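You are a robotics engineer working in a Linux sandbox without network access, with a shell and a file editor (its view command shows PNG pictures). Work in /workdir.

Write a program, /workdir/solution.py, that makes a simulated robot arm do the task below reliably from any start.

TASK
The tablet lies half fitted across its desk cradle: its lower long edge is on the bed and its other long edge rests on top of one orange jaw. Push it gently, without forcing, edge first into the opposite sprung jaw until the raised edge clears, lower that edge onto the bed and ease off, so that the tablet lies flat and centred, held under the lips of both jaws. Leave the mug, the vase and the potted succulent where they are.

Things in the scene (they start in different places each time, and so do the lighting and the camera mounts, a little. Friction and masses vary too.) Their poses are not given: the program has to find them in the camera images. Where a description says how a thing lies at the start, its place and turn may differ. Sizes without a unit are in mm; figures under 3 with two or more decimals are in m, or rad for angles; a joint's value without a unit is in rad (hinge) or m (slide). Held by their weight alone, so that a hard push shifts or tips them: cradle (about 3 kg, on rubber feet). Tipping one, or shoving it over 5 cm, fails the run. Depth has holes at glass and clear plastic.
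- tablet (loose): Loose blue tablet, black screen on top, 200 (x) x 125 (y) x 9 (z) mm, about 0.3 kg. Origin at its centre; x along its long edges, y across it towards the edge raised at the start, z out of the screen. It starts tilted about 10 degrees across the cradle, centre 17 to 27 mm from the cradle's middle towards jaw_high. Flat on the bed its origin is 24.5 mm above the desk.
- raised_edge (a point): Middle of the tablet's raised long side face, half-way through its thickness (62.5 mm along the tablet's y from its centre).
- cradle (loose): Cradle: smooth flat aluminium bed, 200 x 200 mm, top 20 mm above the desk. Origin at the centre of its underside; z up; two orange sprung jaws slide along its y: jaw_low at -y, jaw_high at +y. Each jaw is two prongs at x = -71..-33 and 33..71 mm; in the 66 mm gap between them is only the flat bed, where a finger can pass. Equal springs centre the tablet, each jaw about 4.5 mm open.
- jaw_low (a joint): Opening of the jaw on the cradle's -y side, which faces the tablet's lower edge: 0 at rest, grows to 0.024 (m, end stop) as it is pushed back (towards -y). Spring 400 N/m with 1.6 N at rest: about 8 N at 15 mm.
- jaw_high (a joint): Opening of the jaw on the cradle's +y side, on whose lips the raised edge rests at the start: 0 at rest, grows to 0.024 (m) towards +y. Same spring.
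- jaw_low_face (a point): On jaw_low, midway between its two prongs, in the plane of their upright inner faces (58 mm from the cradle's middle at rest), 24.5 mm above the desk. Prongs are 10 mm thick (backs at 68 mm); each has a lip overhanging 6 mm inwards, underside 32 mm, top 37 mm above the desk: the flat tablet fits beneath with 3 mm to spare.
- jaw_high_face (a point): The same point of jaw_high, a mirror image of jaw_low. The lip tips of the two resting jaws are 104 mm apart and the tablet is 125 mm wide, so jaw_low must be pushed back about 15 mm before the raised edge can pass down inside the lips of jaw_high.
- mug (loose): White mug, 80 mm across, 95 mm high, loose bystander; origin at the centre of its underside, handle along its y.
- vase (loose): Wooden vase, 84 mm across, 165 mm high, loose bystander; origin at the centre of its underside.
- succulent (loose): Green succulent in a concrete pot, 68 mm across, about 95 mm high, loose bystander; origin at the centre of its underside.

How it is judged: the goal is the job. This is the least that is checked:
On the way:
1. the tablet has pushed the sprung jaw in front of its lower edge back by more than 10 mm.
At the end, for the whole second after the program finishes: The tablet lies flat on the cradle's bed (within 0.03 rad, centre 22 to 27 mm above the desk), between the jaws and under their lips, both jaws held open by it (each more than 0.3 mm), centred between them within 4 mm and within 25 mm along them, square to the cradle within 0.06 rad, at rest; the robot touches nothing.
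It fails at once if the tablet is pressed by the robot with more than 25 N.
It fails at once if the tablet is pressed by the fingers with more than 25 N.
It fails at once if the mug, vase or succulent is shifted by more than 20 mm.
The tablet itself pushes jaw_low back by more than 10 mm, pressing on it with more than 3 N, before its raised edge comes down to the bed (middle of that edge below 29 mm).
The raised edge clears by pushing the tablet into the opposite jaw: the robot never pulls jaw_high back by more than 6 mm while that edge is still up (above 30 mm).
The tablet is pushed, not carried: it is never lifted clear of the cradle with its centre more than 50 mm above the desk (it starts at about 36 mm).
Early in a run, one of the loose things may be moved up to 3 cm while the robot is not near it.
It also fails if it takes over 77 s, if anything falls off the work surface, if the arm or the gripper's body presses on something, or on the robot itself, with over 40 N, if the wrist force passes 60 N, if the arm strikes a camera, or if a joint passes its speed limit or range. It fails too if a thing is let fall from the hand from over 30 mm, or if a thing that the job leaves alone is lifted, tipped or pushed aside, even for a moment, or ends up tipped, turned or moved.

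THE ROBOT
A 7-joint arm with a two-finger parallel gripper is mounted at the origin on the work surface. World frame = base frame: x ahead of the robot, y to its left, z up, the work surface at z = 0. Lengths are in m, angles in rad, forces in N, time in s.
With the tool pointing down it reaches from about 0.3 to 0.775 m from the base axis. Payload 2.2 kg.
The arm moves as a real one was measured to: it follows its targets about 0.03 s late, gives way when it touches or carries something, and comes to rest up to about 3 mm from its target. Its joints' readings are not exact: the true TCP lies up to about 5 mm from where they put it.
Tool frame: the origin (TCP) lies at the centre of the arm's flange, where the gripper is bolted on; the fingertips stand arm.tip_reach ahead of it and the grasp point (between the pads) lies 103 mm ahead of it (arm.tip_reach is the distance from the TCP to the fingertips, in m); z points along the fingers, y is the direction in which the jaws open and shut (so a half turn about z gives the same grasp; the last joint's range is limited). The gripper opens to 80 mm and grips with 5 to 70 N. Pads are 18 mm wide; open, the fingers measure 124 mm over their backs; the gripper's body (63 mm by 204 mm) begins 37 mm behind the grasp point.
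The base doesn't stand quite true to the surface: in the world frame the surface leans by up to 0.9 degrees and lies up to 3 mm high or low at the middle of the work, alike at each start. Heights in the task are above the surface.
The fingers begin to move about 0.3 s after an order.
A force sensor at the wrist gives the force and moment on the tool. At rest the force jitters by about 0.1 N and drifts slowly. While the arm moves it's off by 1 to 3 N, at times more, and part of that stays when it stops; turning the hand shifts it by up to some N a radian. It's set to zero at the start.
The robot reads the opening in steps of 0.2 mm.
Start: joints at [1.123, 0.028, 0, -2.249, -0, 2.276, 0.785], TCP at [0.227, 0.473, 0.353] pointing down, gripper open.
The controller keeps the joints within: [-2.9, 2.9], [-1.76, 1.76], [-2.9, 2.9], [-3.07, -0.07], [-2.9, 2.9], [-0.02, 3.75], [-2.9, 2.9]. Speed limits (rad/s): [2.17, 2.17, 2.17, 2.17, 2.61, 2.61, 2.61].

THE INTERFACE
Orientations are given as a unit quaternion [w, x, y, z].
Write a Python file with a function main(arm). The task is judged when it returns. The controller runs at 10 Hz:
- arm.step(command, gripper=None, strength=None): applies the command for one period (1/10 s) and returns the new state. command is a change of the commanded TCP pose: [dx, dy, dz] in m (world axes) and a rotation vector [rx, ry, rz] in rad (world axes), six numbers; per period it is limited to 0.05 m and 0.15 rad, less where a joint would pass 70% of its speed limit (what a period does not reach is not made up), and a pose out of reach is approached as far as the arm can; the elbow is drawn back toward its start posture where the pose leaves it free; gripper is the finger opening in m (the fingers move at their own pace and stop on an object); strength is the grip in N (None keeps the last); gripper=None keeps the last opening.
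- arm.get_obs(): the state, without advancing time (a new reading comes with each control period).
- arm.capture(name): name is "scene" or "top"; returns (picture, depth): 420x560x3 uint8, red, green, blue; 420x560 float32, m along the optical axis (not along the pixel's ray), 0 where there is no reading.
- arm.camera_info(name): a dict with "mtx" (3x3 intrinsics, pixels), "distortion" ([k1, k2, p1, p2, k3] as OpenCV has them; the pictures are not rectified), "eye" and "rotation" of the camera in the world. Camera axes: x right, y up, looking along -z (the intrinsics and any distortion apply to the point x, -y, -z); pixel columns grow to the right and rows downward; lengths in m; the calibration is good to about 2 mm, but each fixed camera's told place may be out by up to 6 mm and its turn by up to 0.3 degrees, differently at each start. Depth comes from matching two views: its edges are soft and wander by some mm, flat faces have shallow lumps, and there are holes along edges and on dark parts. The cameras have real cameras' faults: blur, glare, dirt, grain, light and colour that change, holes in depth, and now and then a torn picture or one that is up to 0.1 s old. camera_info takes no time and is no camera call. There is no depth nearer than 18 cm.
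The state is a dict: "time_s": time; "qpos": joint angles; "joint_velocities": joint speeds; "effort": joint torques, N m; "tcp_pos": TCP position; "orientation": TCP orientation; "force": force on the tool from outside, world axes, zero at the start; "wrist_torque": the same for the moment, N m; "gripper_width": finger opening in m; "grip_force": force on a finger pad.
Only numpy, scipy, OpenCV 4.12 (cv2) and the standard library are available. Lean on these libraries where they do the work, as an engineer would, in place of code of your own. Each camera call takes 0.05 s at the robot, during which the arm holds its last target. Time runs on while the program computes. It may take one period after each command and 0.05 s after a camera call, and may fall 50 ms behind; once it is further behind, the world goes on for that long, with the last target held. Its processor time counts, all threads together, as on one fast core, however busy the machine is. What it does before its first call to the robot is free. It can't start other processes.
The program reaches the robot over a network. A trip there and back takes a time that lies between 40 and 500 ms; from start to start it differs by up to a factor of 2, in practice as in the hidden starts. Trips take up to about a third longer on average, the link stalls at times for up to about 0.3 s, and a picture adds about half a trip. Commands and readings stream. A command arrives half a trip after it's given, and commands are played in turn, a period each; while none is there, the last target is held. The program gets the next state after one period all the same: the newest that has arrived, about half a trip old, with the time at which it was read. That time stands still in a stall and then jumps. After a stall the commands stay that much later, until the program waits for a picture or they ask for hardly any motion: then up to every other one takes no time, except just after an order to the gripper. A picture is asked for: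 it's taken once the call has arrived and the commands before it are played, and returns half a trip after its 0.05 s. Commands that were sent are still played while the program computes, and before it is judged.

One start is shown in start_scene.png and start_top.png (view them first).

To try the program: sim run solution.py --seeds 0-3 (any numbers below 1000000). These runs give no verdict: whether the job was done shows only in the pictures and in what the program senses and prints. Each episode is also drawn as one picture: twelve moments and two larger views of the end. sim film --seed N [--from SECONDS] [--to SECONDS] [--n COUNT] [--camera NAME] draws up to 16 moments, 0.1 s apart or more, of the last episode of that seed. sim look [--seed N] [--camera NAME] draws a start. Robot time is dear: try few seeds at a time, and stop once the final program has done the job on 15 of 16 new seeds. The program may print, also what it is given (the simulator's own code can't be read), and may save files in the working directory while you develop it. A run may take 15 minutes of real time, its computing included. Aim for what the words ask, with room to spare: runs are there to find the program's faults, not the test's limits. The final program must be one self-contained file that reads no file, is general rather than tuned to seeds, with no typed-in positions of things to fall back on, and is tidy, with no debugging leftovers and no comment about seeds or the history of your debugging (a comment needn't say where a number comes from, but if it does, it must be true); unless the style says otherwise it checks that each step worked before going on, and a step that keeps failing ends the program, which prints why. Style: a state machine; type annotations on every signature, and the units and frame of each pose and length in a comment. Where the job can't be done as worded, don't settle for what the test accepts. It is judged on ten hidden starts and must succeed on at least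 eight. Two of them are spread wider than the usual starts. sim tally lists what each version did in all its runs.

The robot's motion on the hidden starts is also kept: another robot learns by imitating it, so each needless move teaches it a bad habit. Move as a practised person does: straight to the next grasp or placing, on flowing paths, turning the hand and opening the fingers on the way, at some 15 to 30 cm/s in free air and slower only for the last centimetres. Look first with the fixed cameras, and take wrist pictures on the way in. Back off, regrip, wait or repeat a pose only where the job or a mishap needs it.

View /workdir/start_scene.png

View /workdir/start_top.png

```bash
cd /workdir; ls -la; sim --help; sim run --help; sim look --help; sim film --help; python3 -V; nproc
```

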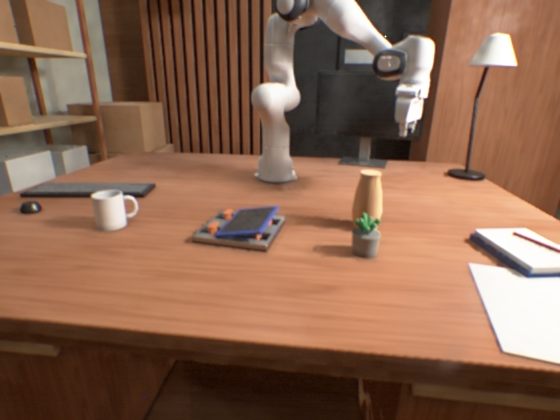

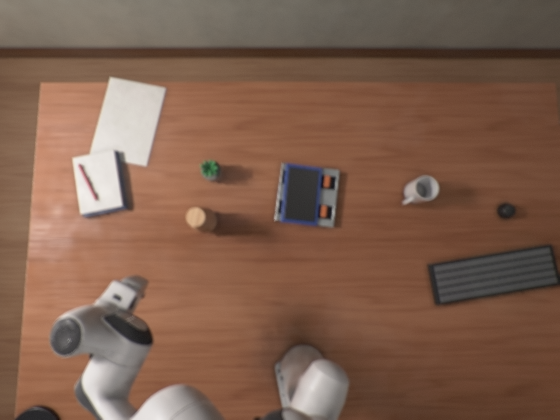

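```text
total 488
drwxr-xr-x  3 agent agent   4096 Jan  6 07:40 .
drwxr-xr-x 23 root  root    4096 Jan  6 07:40 ..
drwxr-xr-x  2 agent agent   4096 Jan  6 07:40 pics
-rw-r--r--  1 agent agent 242376 Jan  1  1970 start_scene.png
-rw-r--r--  1 agent agent 241491 Jan  1  1970 start_top.png
usage: sim [-h] {run,look,film,tally} ...

positional arguments:
  {run,look,film,tally}

options:
  -h, --help            show this help message and exit
usage: sim run [-h] [--seeds SEEDS] [--film] program

positional arguments:
  program

options:
  -h, --help     show this help message and exit
  --seeds SEEDS
  --film
usage: sim look [-h] [--seed SEED] [--camera CAMERA]

options:
  -h, --help       show this help message and exit
  --seed SEED
  --camera CAMERA
usage: sim film [-h] [--seed SEED] [--from START] [--to STOP] [--n N]
                [--camera CAMERA]

options:
  -h, --help       show this help message and exit
  --seed SEED
  --from START
  --to STOP
  --n N
  --camera CAMERA
Python 3.13.15
4
```

```bash
cd /workdir; mkdir -p data; cat > grab.py <<'E'
import numpy as np, pickle, time, glob
def main(arm):
    d={}
    print([a for a in dir(arm) if not a.startswith('_')], arm.tip_reach)
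    o=arm.get_obs(); d['obs']=o
    for k in range(2):
      for n in ('top','scene'):
        d[n+str(k)]=arm.capture(n); d[n+'_info']=arm.camera_info(n)
        print(arm.get_obs()['time_s'])
    print(o); print(d['top_info'],d['scene_info'])
    i=len(glob.glob('/workdir/data/g*.pkl'))
    pickle.dump(d,open(f'/workdir/data/g{i}.pkl','wb'))
E
sim run grab.py --seeds 0-1; ls data pics; sim look --seed 2; sim look --seed 3 --camera top; sim tally
```

```text
seed 0: ran (3.63 s)
  peaks (forces smoothed over 0.04 s; joint_speed as a share of its limit): {'wrist_N': 0.02, 'joint_speed': 0.0}
  printed:
    ['Unreachable', 'camera_info', 'capture', 'get_obs', 'step', 'tip_reach'] 0.1122
    0.3917
    0.95
    1.5583
    2.1667
    {'time_s': 0.0, 'qpos': array([ 1.12262427e+00,  2.70344480e-02,  1.01304511e-04, -2.25100645e+00,
            3.68681629e-05,  2.27621229e+00,  7.85416225e-01]), 'joint_velocities': array([-1.36730439e-03, -5.08270394e-06, -1.30436896e-03, -1.62514650e-04,
            6.02344227e-04,  1.90859233e-03,  2.23680051e-04]), 'effort': array([  0.23171942, -29.8855442 ,   0.25479758,  21.69235112,
             0.45837207,   2.56234072,   0.0906138 ]), 'tcp_pos': array([0.22714874, 0.47256111, 0.35270571]), 'orientation': array([ 4.73696243e-04,  8.46541570e-01,  5.32321833e-01, -7.82173328e-04]), 'force': array([0., 0., 0.]), 'wrist_torque': array([-0.00239062, -0.00154634, -0.00359587]), 'grip_force': 0.0, 'gripper_width': 0.0805}
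    {'mtx': array([[343.35875,   0.     , 282.20375],
           [  0.     , 342.92125, 209.5175 ],
           [  0.     ,   0.     ,   1.     ]]), 'distortion': array([-5.412e-02,  6.110e-02, -9.800e-04, -9.000e-05, -2.060e-02]), 'eye': array([0.38055408, 0.04962897, 1.19157714]), 'rotation': array([-0.70250658, -0.05323056,  0.04805195,  0.7080551 ])} {'mtx': array([[342.83375,   0.     , 279.4825 ],
           [  0.     , 342.37875, 208.345  ],
           [  0.     ,   0.     ,   1.     ]]), 'distortion': array([-0.05131,  0.06301, -0.00028,  0.00131, -0.0217 ]), 'eye': array([1.40104818, 0.18432323, 0.43557719]), 'rotation': array([0.54653556, 0.36603922, 0.40905454, 0.63244649])}
seed 1: ran (3.84 s)
  peaks (forces smoothed over 0.04 s; joint_speed as a share of its limit): {'wrist_N': 0.02, 'joint_speed': 0.0}
  printed:
    ['Unreachable', 'camera_info', 'capture', 'get_obs', 'step', 'tip_reach'] 0.1122
    0.425
    1.025
    1.7083
    2.3167
    {'time_s': 0.0, 'qpos': array([ 1.12262566e+00,  2.70357161e-02,  9.93748809e-05, -2.25100783e+00,
            3.72590285e-05,  2.27621595e+00,  7.85413490e-01]), 'joint_velocities': array([-0.00116534,  0.00050782,  0.00133058,  0.00103227,  0.00077571,
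            0.00086027,  0.00061936]), 'effort': array([  0.23470023, -29.86336415,   0.26546034,  21.71875399,
             0.47812978,   2.57085941,   0.09026652]), 'tcp_pos': array([0.22714899, 0.472561  , 0.35270477]), 'orientation': array([ 4.73321125e-04,  8.46541055e-01,  5.32322653e-01, -7.81809978e-04]), 'force': array([0., 0., 0.]), 'wrist_torque': array([ 0.00354844, -0.00811868,  0.00240199]), 'grip_force': 0.0, 'gripper_width': 0.0805}
    {'mtx': array([[343.35875,   0.     , 282.20375],
           [  0.     , 342.92125, 209.5175 ],
           [  0.     ,   0.     ,   1.     ]]), 'distortion': array([-5.412e-02,  6.110e-02, -9.800e-04, -9.000e-05, -2.060e-02]), 'eye': array([0.36287133, 0.05999758, 1.21259023]), 'rotation': array([-0.69762054, -0.0580187 ,  0.04956769,  0.71239206])} {'mtx': array([[342.83375,   0.     , 279.4825 ],
           [  0.     , 342.37875, 208.345  ],
           [  0.     ,   0.     ,   1.     ]]), 'distortion': array([-0.05131,  0.06301, -0.00028,  0.00131, -0.0217 ]), 'eye': array([1.40416474, 0.16328236, 0.39702165]), 'rotation': array([0.55118302, 0.38182289, 0.41156625, 0.61726962])}
2 run
data:
g0.pkl
g1.pkl

pics:
picture: /workdir/pics/look_1.png
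picture: /workdir/pics/look_2.png
version 1, grab.py: 2 runs, on seeds 0-1; peak wrist force 0 N, highest fall 0 mm, largest shift of a thing to be left alone 0 mm
The program as it stands hasn't run.
```

```bash
cd /workdir; for s in 4 5 6 7 8 9 10 11 12 13 14 15; do sim look --seed $s --camera top; done; python3 -c "
import cv2,numpy as np,pickle
ims=[cv2.imread(f'pics/look_{i}.png') for i in range(3,15)]
print(ims[0].shape)
ims=[cv2.resize(i,(560,420)) for i in ims]
cv2.imwrite('m.png',np.vstack([np.hstack(ims[i*3:i*3+3]) for i in range(4)]))
rows=[]
for g in (0,1):
  d=pickle.load(open(f'data/g{g}.pkl','rb'))
  r=[]
  for n,(x,y) in (('top',(250,140)),('scene',(180,170))):
    im,de=d[n+'0']
    c=im[y:y+120,x:x+120,::-1]; e=de[y:y+120,x:x+120]
    lo,hi=np.percentile(e[e>0],[1,99])
    e=cv2.applyColorMap(np.clip((e-lo)/(hi-lo)*255,0,255).astype('u1'),cv2.COLORMAP_JET)
    r+=[cv2.resize(c,None,fx=4,fy=4,interpolation=cv2.INTER_CUBIC),cv2.resize(e,None,fx=4,fy=4,interpolation=0)]
  rows.append(np.hstack(r))
cv2.imwrite('z.png',np.vstack(rows))
"
```

View /workdir/m.png

View /workdir/z.png

```text
picture: /workdir/pics/look_3.png
picture: /workdir/pics/look_4.png
picture: /workdir/pics/look_5.png
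picture: /workdir/pics/look_6.png
picture: /workdir/pics/look_7.png
picture: /workdir/pics/look_8.png
picture: /workdir/pics/look_9.png
picture: /workdir/pics/look_10.png
picture: /workdir/pics/look_11.png
picture: /workdir/pics/look_12.png
picture: /workdir/pics/look_13.png
picture: /workdir/pics/look_14.png
(420, 560, 3)
```

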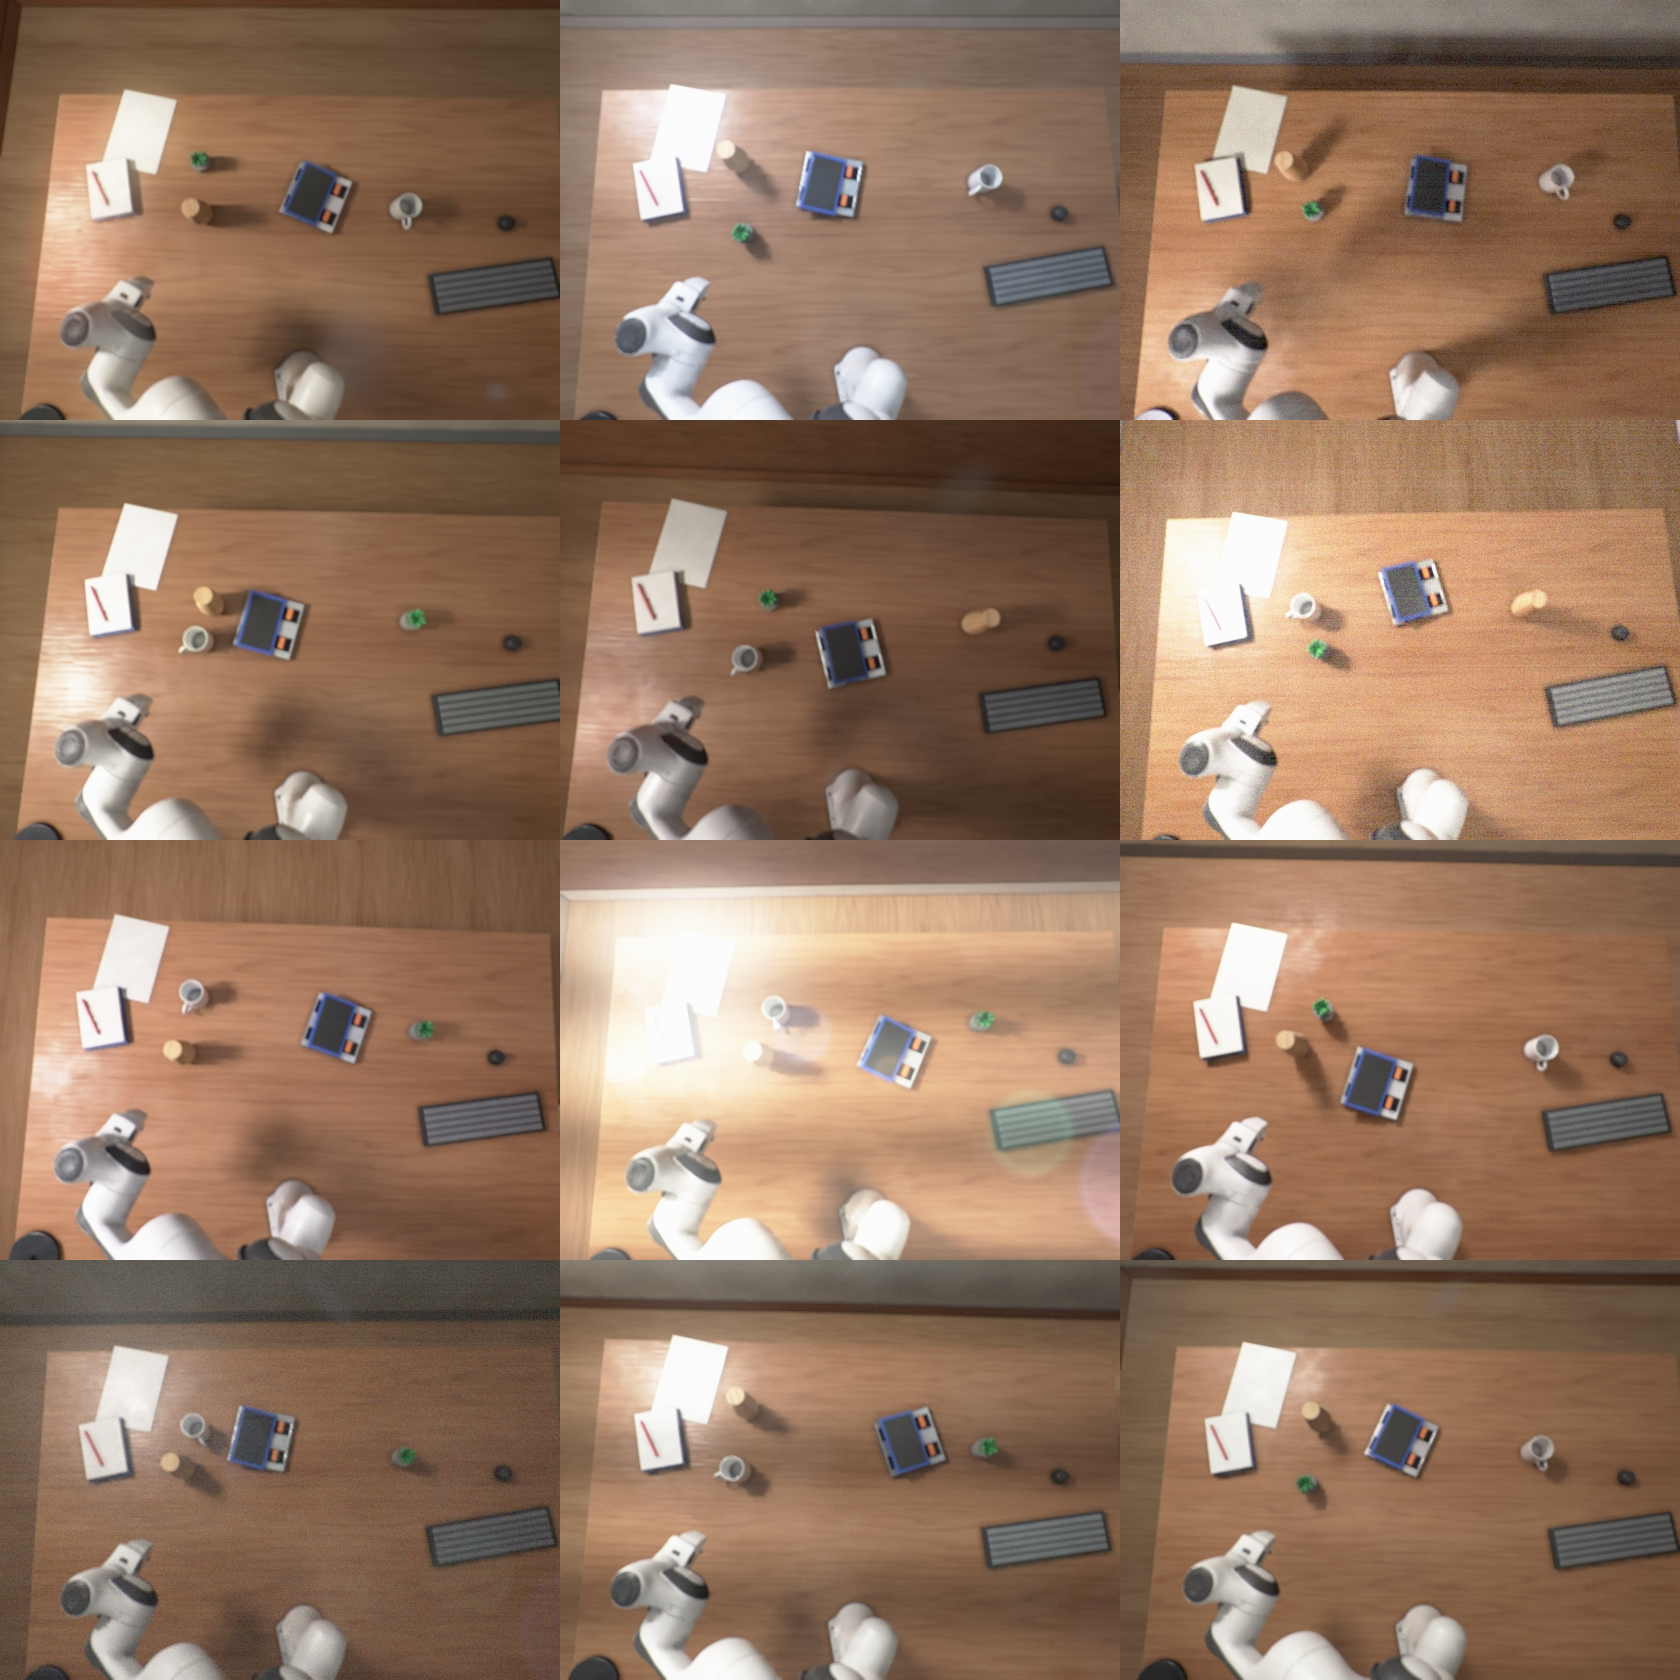

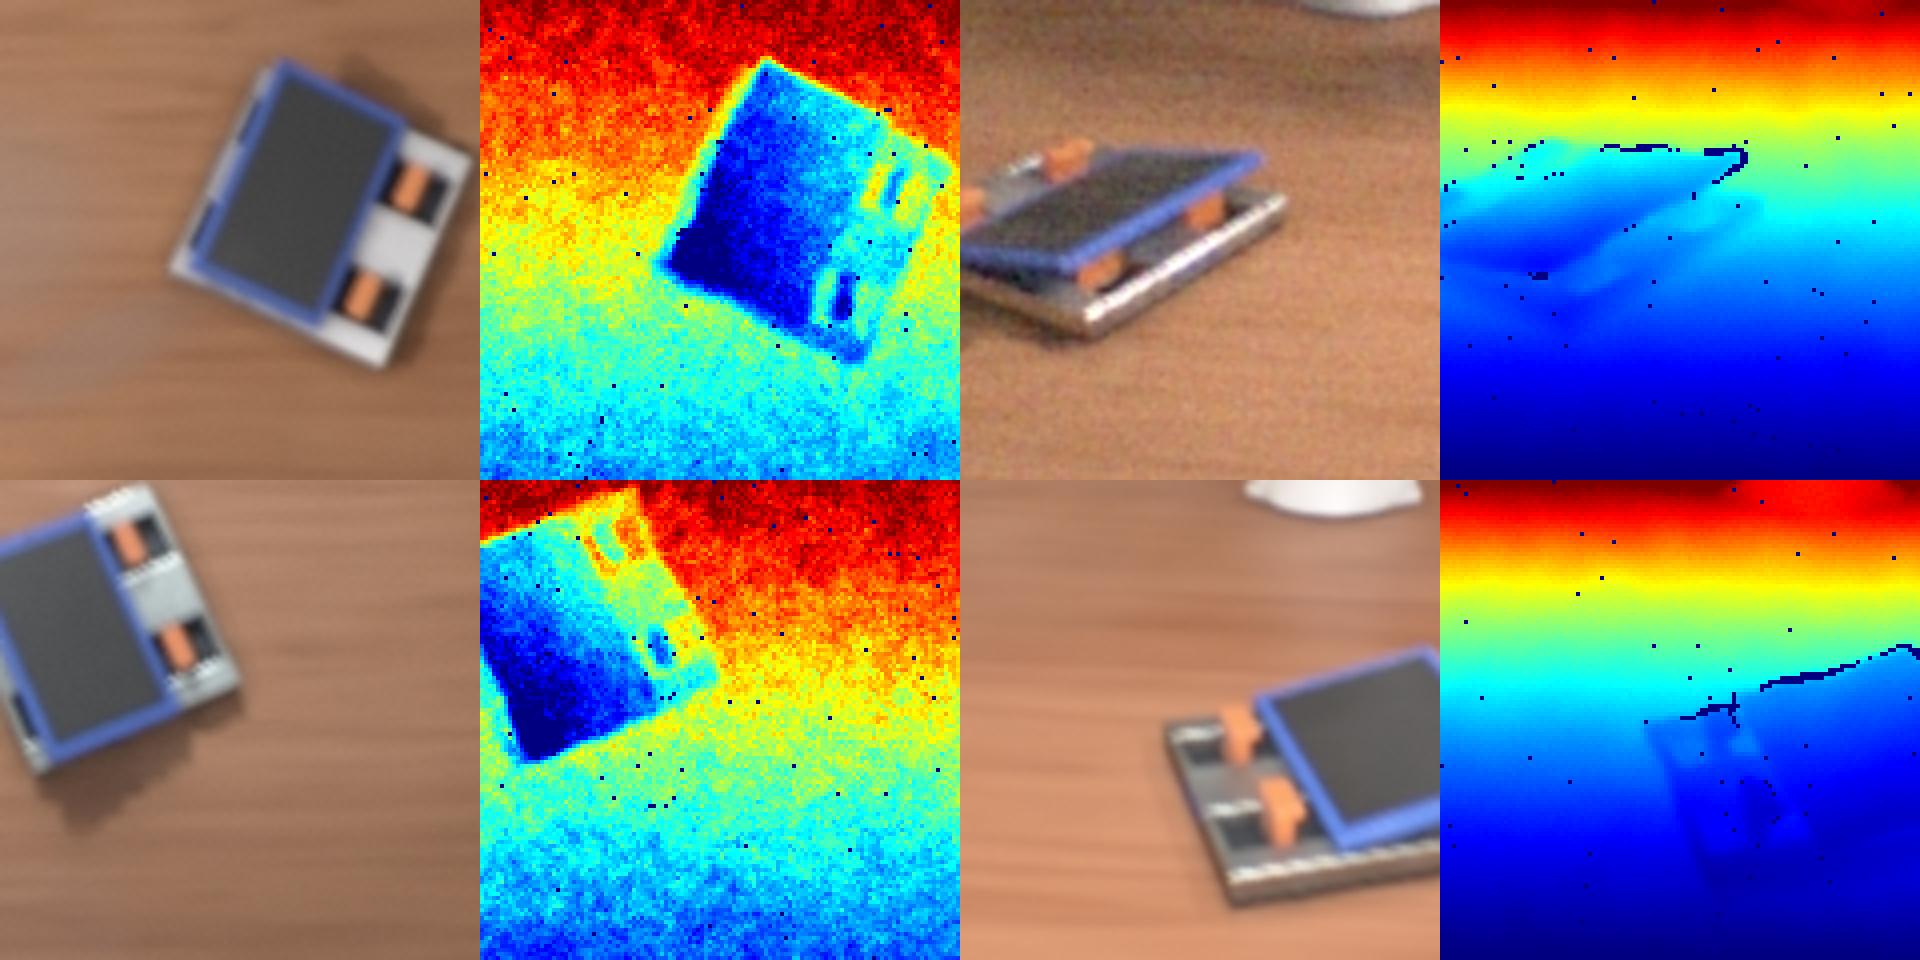

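```bash
cd /workdir; cat > per0.py <<'E'
import numpy as np, cv2
from scipy.spatial.transform import Rotation as Rot
class View:
    def __init__(s,cap,info):
        s.rgb,s.depth=cap; s.K=np.array(info['mtx']); s.D=np.array(info['distortion']); s.eye=np.array(info['eye'])
        s.R=Rot.from_quat(np.roll(info['rotation'],-1)).as_matrix()@np.diag([1,-1,-1])
        h,w=s.depth.shape
        uv=np.stack(np.meshgrid(np.arange(w),np.arange(h)),-1).astype('f4')
        n=cv2.undistortPoints(uv.reshape(-1,1,2),s.K,s.D).reshape(h,w,2)
        s.rays=np.dstack([n,np.ones((h,w))])@s.R.T
        s.P=s.eye+s.rays*s.depth[...,None]
        P=s.P; m=(s.depth>0)&(abs(P[...,2])<.025)&(P[...,0]>.25)&(P[...,0]<.85)&(abs(P[...,1])<.45)
        Q=P[m]; A=np.c_[Q[:,:2]-[.55,0],np.ones(len(Q))]; k=np.ones(len(Q),bool)
        for t in (.01,.006,.004,.004):
            c=np.linalg.lstsq(A[k],Q[k,2],rcond=None)[0]; k=abs(A@c-Q[:,2])<t
        s.plane=c; s.sd=(A@c-Q[:,2])[k].std()
        s.H=np.where(s.depth>0,P[...,2]-s.desk(P[...,:2]),np.nan)
    def desk(s,xy): return (xy-[.55,0])@s.plane[:2]+s.plane[2]
    def proj(s,X):
        Y=(X.reshape(-1,3)-s.eye)@s.R
        return cv2.projectPoints(Y,np.zeros(3),np.zeros(3),s.K,s.D)[0].reshape(X.shape[:-1]+(2,))
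def find(v):
    m=((v.H>.012)&(v.H<.065)).astype('u1'); m=cv2.morphologyEx(m,cv2.MORPH_CLOSE,np.ones((3,3))); m=cv2.morphologyEx(m,cv2.MORPH_OPEN,np.ones((7,7)))
    n,l=cv2.connectedComponents(m); best=None
    for i in range(1,n):
        k=(l==i)&(v.depth>0)
        if k.sum()<1500: continue
        Q=v.P[k]; c,sz,a=cv2.minAreaRect(Q[:,:2].astype('f4'))
        e=abs(sz[0]-.2)+abs(sz[1]-.2)
        if best is None or e<best[0]: best=(e,np.array(c),sz,a,Q,v.H[k])
    e,c,sz,a,Q,H=best
    k=np.linalg.norm(Q[:,:2]-c,axis=1)<.04
    g=np.linalg.lstsq(np.c_[Q[k,:2]-c,np.ones(k.sum())],H[k],rcond=None)[0]
    yaws=np.radians(a)+np.arange(-2,2)*np.pi/2
    yaw=max(yaws,key=lambda y:-np.sin(y)*g[0]+np.cos(y)*g[1]); yaw=(yaw+np.pi)%(2*np.pi)-np.pi
    return c,yaw,sz,g
if __name__=='__main__':
  import pickle
  out=[]
  for g in (0,1):
    d=pickle.load(open(f'data/g{g}.pkl','rb'))
    for k in '01':
      v=View(d['top'+k],d['top_info']); w=View(d['scene'+k],d['scene_info'])
      print(v.plane,v.sd,w.plane,w.sd); c,yaw,sz,gg=find(v); print(c,yaw,sz,gg)
    R=np.array([[np.cos(yaw),-np.sin(yaw)],[np.sin(yaw),np.cos(yaw)]])
    t=np.arange(-120,120,.5)/1000
    L=np.stack(np.meshgrid(t,t),-1); W=L@R.T+c
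    r=[]
    for z in (.02,.037,None):
      zz=z if z else (W-c)@gg[:2]+gg[2]
      X=np.dstack([W,v.desk(W)+zz]); uv=v.proj(X).astype('f4')
      im=cv2.remap(v.rgb,uv[...,0],uv[...,1],cv2.INTER_CUBIC)[...,::-1].copy()
      im[::40,::4]=(0,255,0); im[::4,::40]=(0,255,0)
      r.append(im)
    hh=cv2.remap(np.nan_to_num(v.H).astype('f4'),uv[...,0],uv[...,1],cv2.INTER_LINEAR)
    r.append(cv2.applyColorMap(np.clip(hh/.055*255,0,255).astype('u1'),cv2.COLORMAP_JET))
    out.append(np.hstack(r))
  cv2.imwrite('z.png',np.vstack(out))
E
python3 per0.py
```

View /workdir/z.png

```text
[0.00820188 0.01094008 0.00687996] 0.0020883415087093655 [0.00351213 0.01319978 0.00686828] 0.0014179978710479363
[ 0.61238229 -0.10997413] -0.4062644253432608 (0.20166344940662384, 0.22013063728809357) [0.05314245 0.19634831 0.0356722 ]
[0.00807306 0.01096421 0.00680235] 0.002075601046053093 [0.0043772  0.0131204  0.00681555] 0.0014095864391642985
[ 0.61121279 -0.10925382] -0.4692467869640624 (0.20169326663017273, 0.21904271841049194) [0.11760848 0.15812102 0.03671572]
[0.00689709 0.01500122 0.0004731 ] 0.00211066672776319 [ 0.009234    0.0128702  -0.00327699] 0.0014225219262687736
[0.66890275 0.10424072] 0.36849148002212173 (0.21202844381332397, 0.20365984737873077) [-0.10429996  0.22835717  0.03606326]
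[0.00720715 0.01519145 0.00056296] 0.0021042544953324507 [ 0.00952116  0.01329761 -0.003294  ] 0.0013869736449795985
[0.66964126 0.10622805] 0.3733575080973739 (0.2114889919757843, 0.20340847969055176) [-0.07254089  0.20015082  0.03633256]
```

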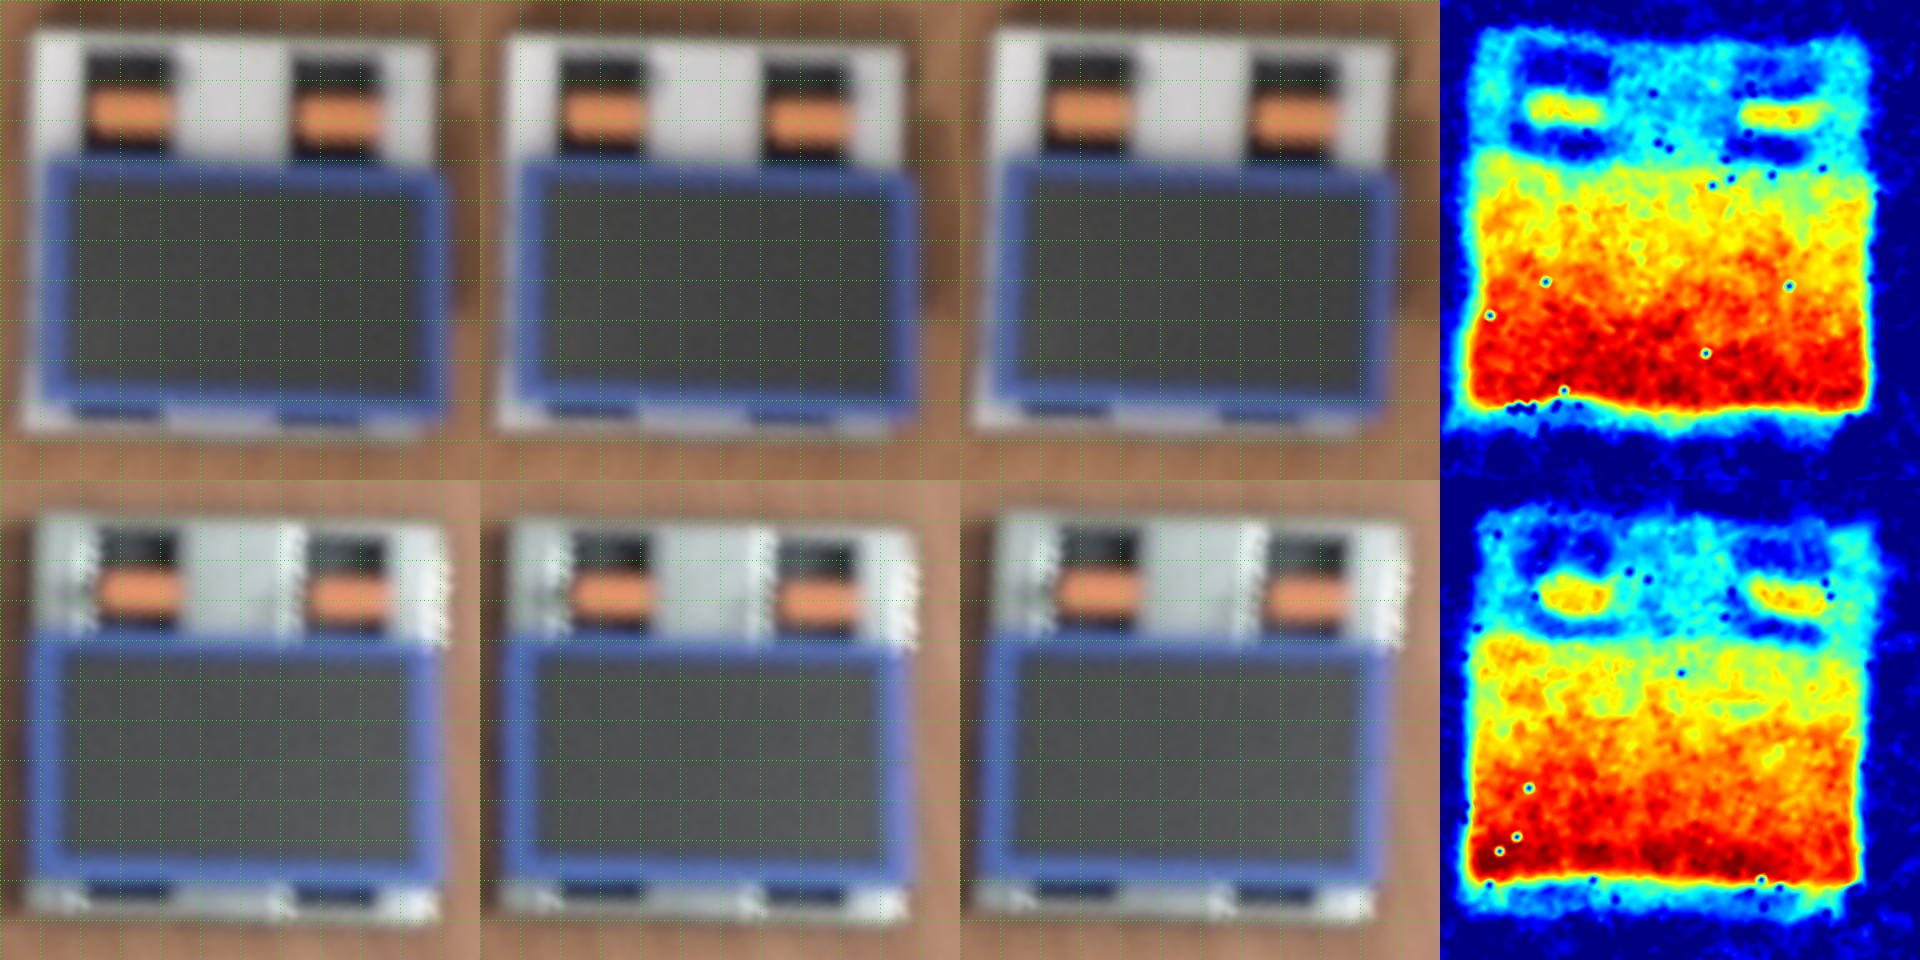

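```bash
cd /workdir; cat > per1.py <<'E'
from per0 import *
DESK,SIDE,BED,SLOT,PTOP,PSIDE,BSIDE,BTOP,SCREEN=range(9)
def rect(x0,x1,y0,y1,z): return np.array([[x0,y0,z],[x1,y0,z],[x1,y1,z],[x0,y1,z]])
def box(x0,x1,y0,y1,z0,z1): return np.vstack([rect(x0,x1,y0,y1,z0),rect(x0,x1,y0,y1,z1)])
def frame(v,p):
    n=np.r_[-v.plane[:2],1]; n/=np.linalg.norm(n)
    x=np.array([np.cos(p[2]),np.sin(p[2]),0]); x-=n*(x@n); x/=np.linalg.norm(x)
    return np.c_[x,np.cross(n,x),n], np.r_[p[:2],v.desk(p[:2])]
def parts(p,flat=False):
    tx,ty,tyaw=p[3:6]; inset=.008
    out=[(SIDE,box(-.1,.1,-.1,.1,.003,.02)),(BED,rect(-.1,.1,-.1,.1,.02))]
    jl=max(0,-ty-.058+.001)
    jh=max(0,ty+.125-.058) if flat else 0
    pr=[]
    for a,b in ((-.071,-.033),(.033,.071)):
        for s,j in ((-1,jl),(1,jh)):
            out.append((SLOT,rect(a-.002,b+.002,s*.035,s*.093,.02)))
            pr+=[(s,PSIDE,box(a,b,s*(.058+j),s*(.068+j),.016,.037)),(s,PSIDE,box(a,b,s*(.052+j),s*(.068+j),.032,.037)),(s,PTOP,rect(a,b,s*(.052+j),s*(.068+j),.037))]
    tilt=0 if flat else np.arctan2(.017,.052-ty)
    R=Rot.from_euler('xz',[tilt,tyaw]).as_matrix(); o=np.array([tx,ty,.02])
    tab=[(BSIDE,box(-.1,.1,0,.125,0,.009)),(BTOP,rect(-.1,.1,0,.125,.009)),(SCREEN,rect(-.1+inset,.1-inset,inset,.125-inset,.009))]
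    tab=[(l,X@R.T+o) for l,X in tab]
    hi=[(l,X) for s,l,X in pr if s>0]; lo=[(l,X) for s,l,X in pr if s<0]
    return out+(tab+hi+lo if flat else hi+tab+lo)
SS=4
def labels(v,p,o,sz,flat):
    R,t=frame(v,p); ps=parts(p,flat)
    uv=(v.proj(np.vstack([X for _,X in ps])@R.T+t)-o+.5)*SS-.5
    uv=np.round(uv*16).astype('i4'); L=np.zeros((sz[1]*SS,sz[0]*SS),'u1'); i=0
    for l,X in ps:
        cv2.fillConvexPoly(L,cv2.convexHull(uv[i:i+len(X)]),l,cv2.LINE_8,4); i+=len(X)
    return L
def soft(im,sig): return cv2.GaussianBlur(cv2.resize(im,None,fx=1/SS,fy=1/SS,interpolation=cv2.INTER_AREA),(0,0),sig)
MIX=np.array([[-1,0,1],[-.5,1,-.5],[.1,.1,.1]],'f4')
def fit(v,p,flat=False,free=range(6),sched=(4,3,2,1,.5,.5,.5),show=False):
    p=np.array(p,float); free=list(free); R,t=frame(v,p)
    uv=v.proj(box(-.13,.13,-.13,.13,0,.06)@R.T+t); o=np.maximum(uv.min(0).astype(int),0); e=np.minimum(uv.max(0).astype(int),[560,420]); sz=e-o
    sl=np.s_[o[1]:e[1],o[0]:e[0]]
    F=v.rgb[sl].astype('f4')@MIX.T
    vis=~cv2.dilate((v.H[sl]>.062).astype('u1'),np.ones((5,5))).astype(bool)
    st=np.array([.001,.001,.01,.001,.001,.01])
    for ex in sched:
        sig=np.hypot(ex,1.1); G=cv2.GaussianBlur(F,(0,0),ex)
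        L=labels(v,p,o,sz,flat)
        C=np.dstack([soft((L==l).astype('f4'),sig) for l in range(9)])
        m=vis&(C[...,0]<.9)
        A=C[m]; col=np.linalg.solve(A.T@A+1e-2*np.eye(9),A.T@G[m]).astype('f4')
        lut=np.zeros((256,1,3),'f4'); lut[:9,0]=col
        def ren(q): return soft(cv2.LUT(cv2.merge([labels(v,q,o,sz,flat)]*3),lut),sig)[m]
        r=G[m]-A@col
        J=np.stack([(ren(p+np.eye(6)[i]*st[i])-ren(p-np.eye(6)[i]*st[i]))/2 for i in free],-1)
        rn=np.linalg.norm(r,axis=1); w=1/np.sqrt(1+(rn/(2*np.median(rn)))**2)
        J=(J*w[:,None,None]); Aw=A*w[:,None]
        J2=J.reshape(len(A),-1); J=(J2-Aw@np.linalg.solve(Aw.T@Aw+1e-2*np.eye(9),Aw.T@J2)).reshape(-1,len(free))
        d=np.linalg.lstsq(J,(r*w[:,None]).ravel(),rcond=None)[0]
        p[free]+=d*st[free]
    q=1-(r**2).sum()/((G[m]-G[m].mean(0))**2).sum()
    if show:
        L=labels(v,p,o,sz,flat); im=cv2.resize(v.rgb[sl][...,::-1],None,fx=SS,fy=SS,interpolation=cv2.INTER_CUBIC)
        ed=(np.diff(L,axis=0,append=0)!=0)|(np.diff(L,axis=1,append=0)!=0); im[ed]=(0,255,0)
        return p,q,im
    return p,q
if __name__=='__main__':
  import pickle,time
  np.set_printoptions(precision=4,suppress=True,linewidth=150)
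  out=np.zeros((1000,2000,3),'u1')
  for g in (0,1):
    d=pickle.load(open(f'data/g{g}.pkl','rb'))
    for k in '01':
      v=View(d['top'+k],d['top_info']); w=View(d['scene'+k],d['scene_info'])
      c,yaw,sz,gg=find(v); t=time.time()
      p,q,a=fit(v,[*c,yaw,0,-.04,0],show=True); print(p,q,time.time()-t)
      p,q,b=fit(w,p,show=True); print(p,q)
    out[g*500:g*500+a.shape[0],:a.shape[1]]=a[:500]; b=b[:500]; out[g*500:g*500+b.shape[0],600:600+b.shape[1]]=b
  cv2.imwrite('z.png',out[:,:1400])
E
python3 per1.py
```

View /workdir/z.png

```text
[ 0.6048 -0.1077 -0.4398  0.0056 -0.0344  0.0126] 0.93372726 0.1175081729888916
[ 0.5994 -0.1071 -0.4334 -0.0018 -0.0445  0.0002] 0.85086066
[ 0.605  -0.1077 -0.4422  0.0056 -0.0345  0.0143] 0.9355107 0.11972546577453613
[ 0.5997 -0.1074 -0.4336 -0.0017 -0.0427 -0.0053] 0.8463986
[ 0.6675  0.105   0.4076 -0.0047 -0.0391 -0.0095] 0.9233418 0.10098385810852051
[ 0.6797  0.0969  0.4037 -0.0112 -0.039  -0.0184] 0.92737556
[ 0.6677  0.105   0.406  -0.005  -0.0391 -0.0074] 0.92389494 0.10744476318359375
[ 0.6794  0.0968  0.4061 -0.0112 -0.0392 -0.0231] 0.9249374
```

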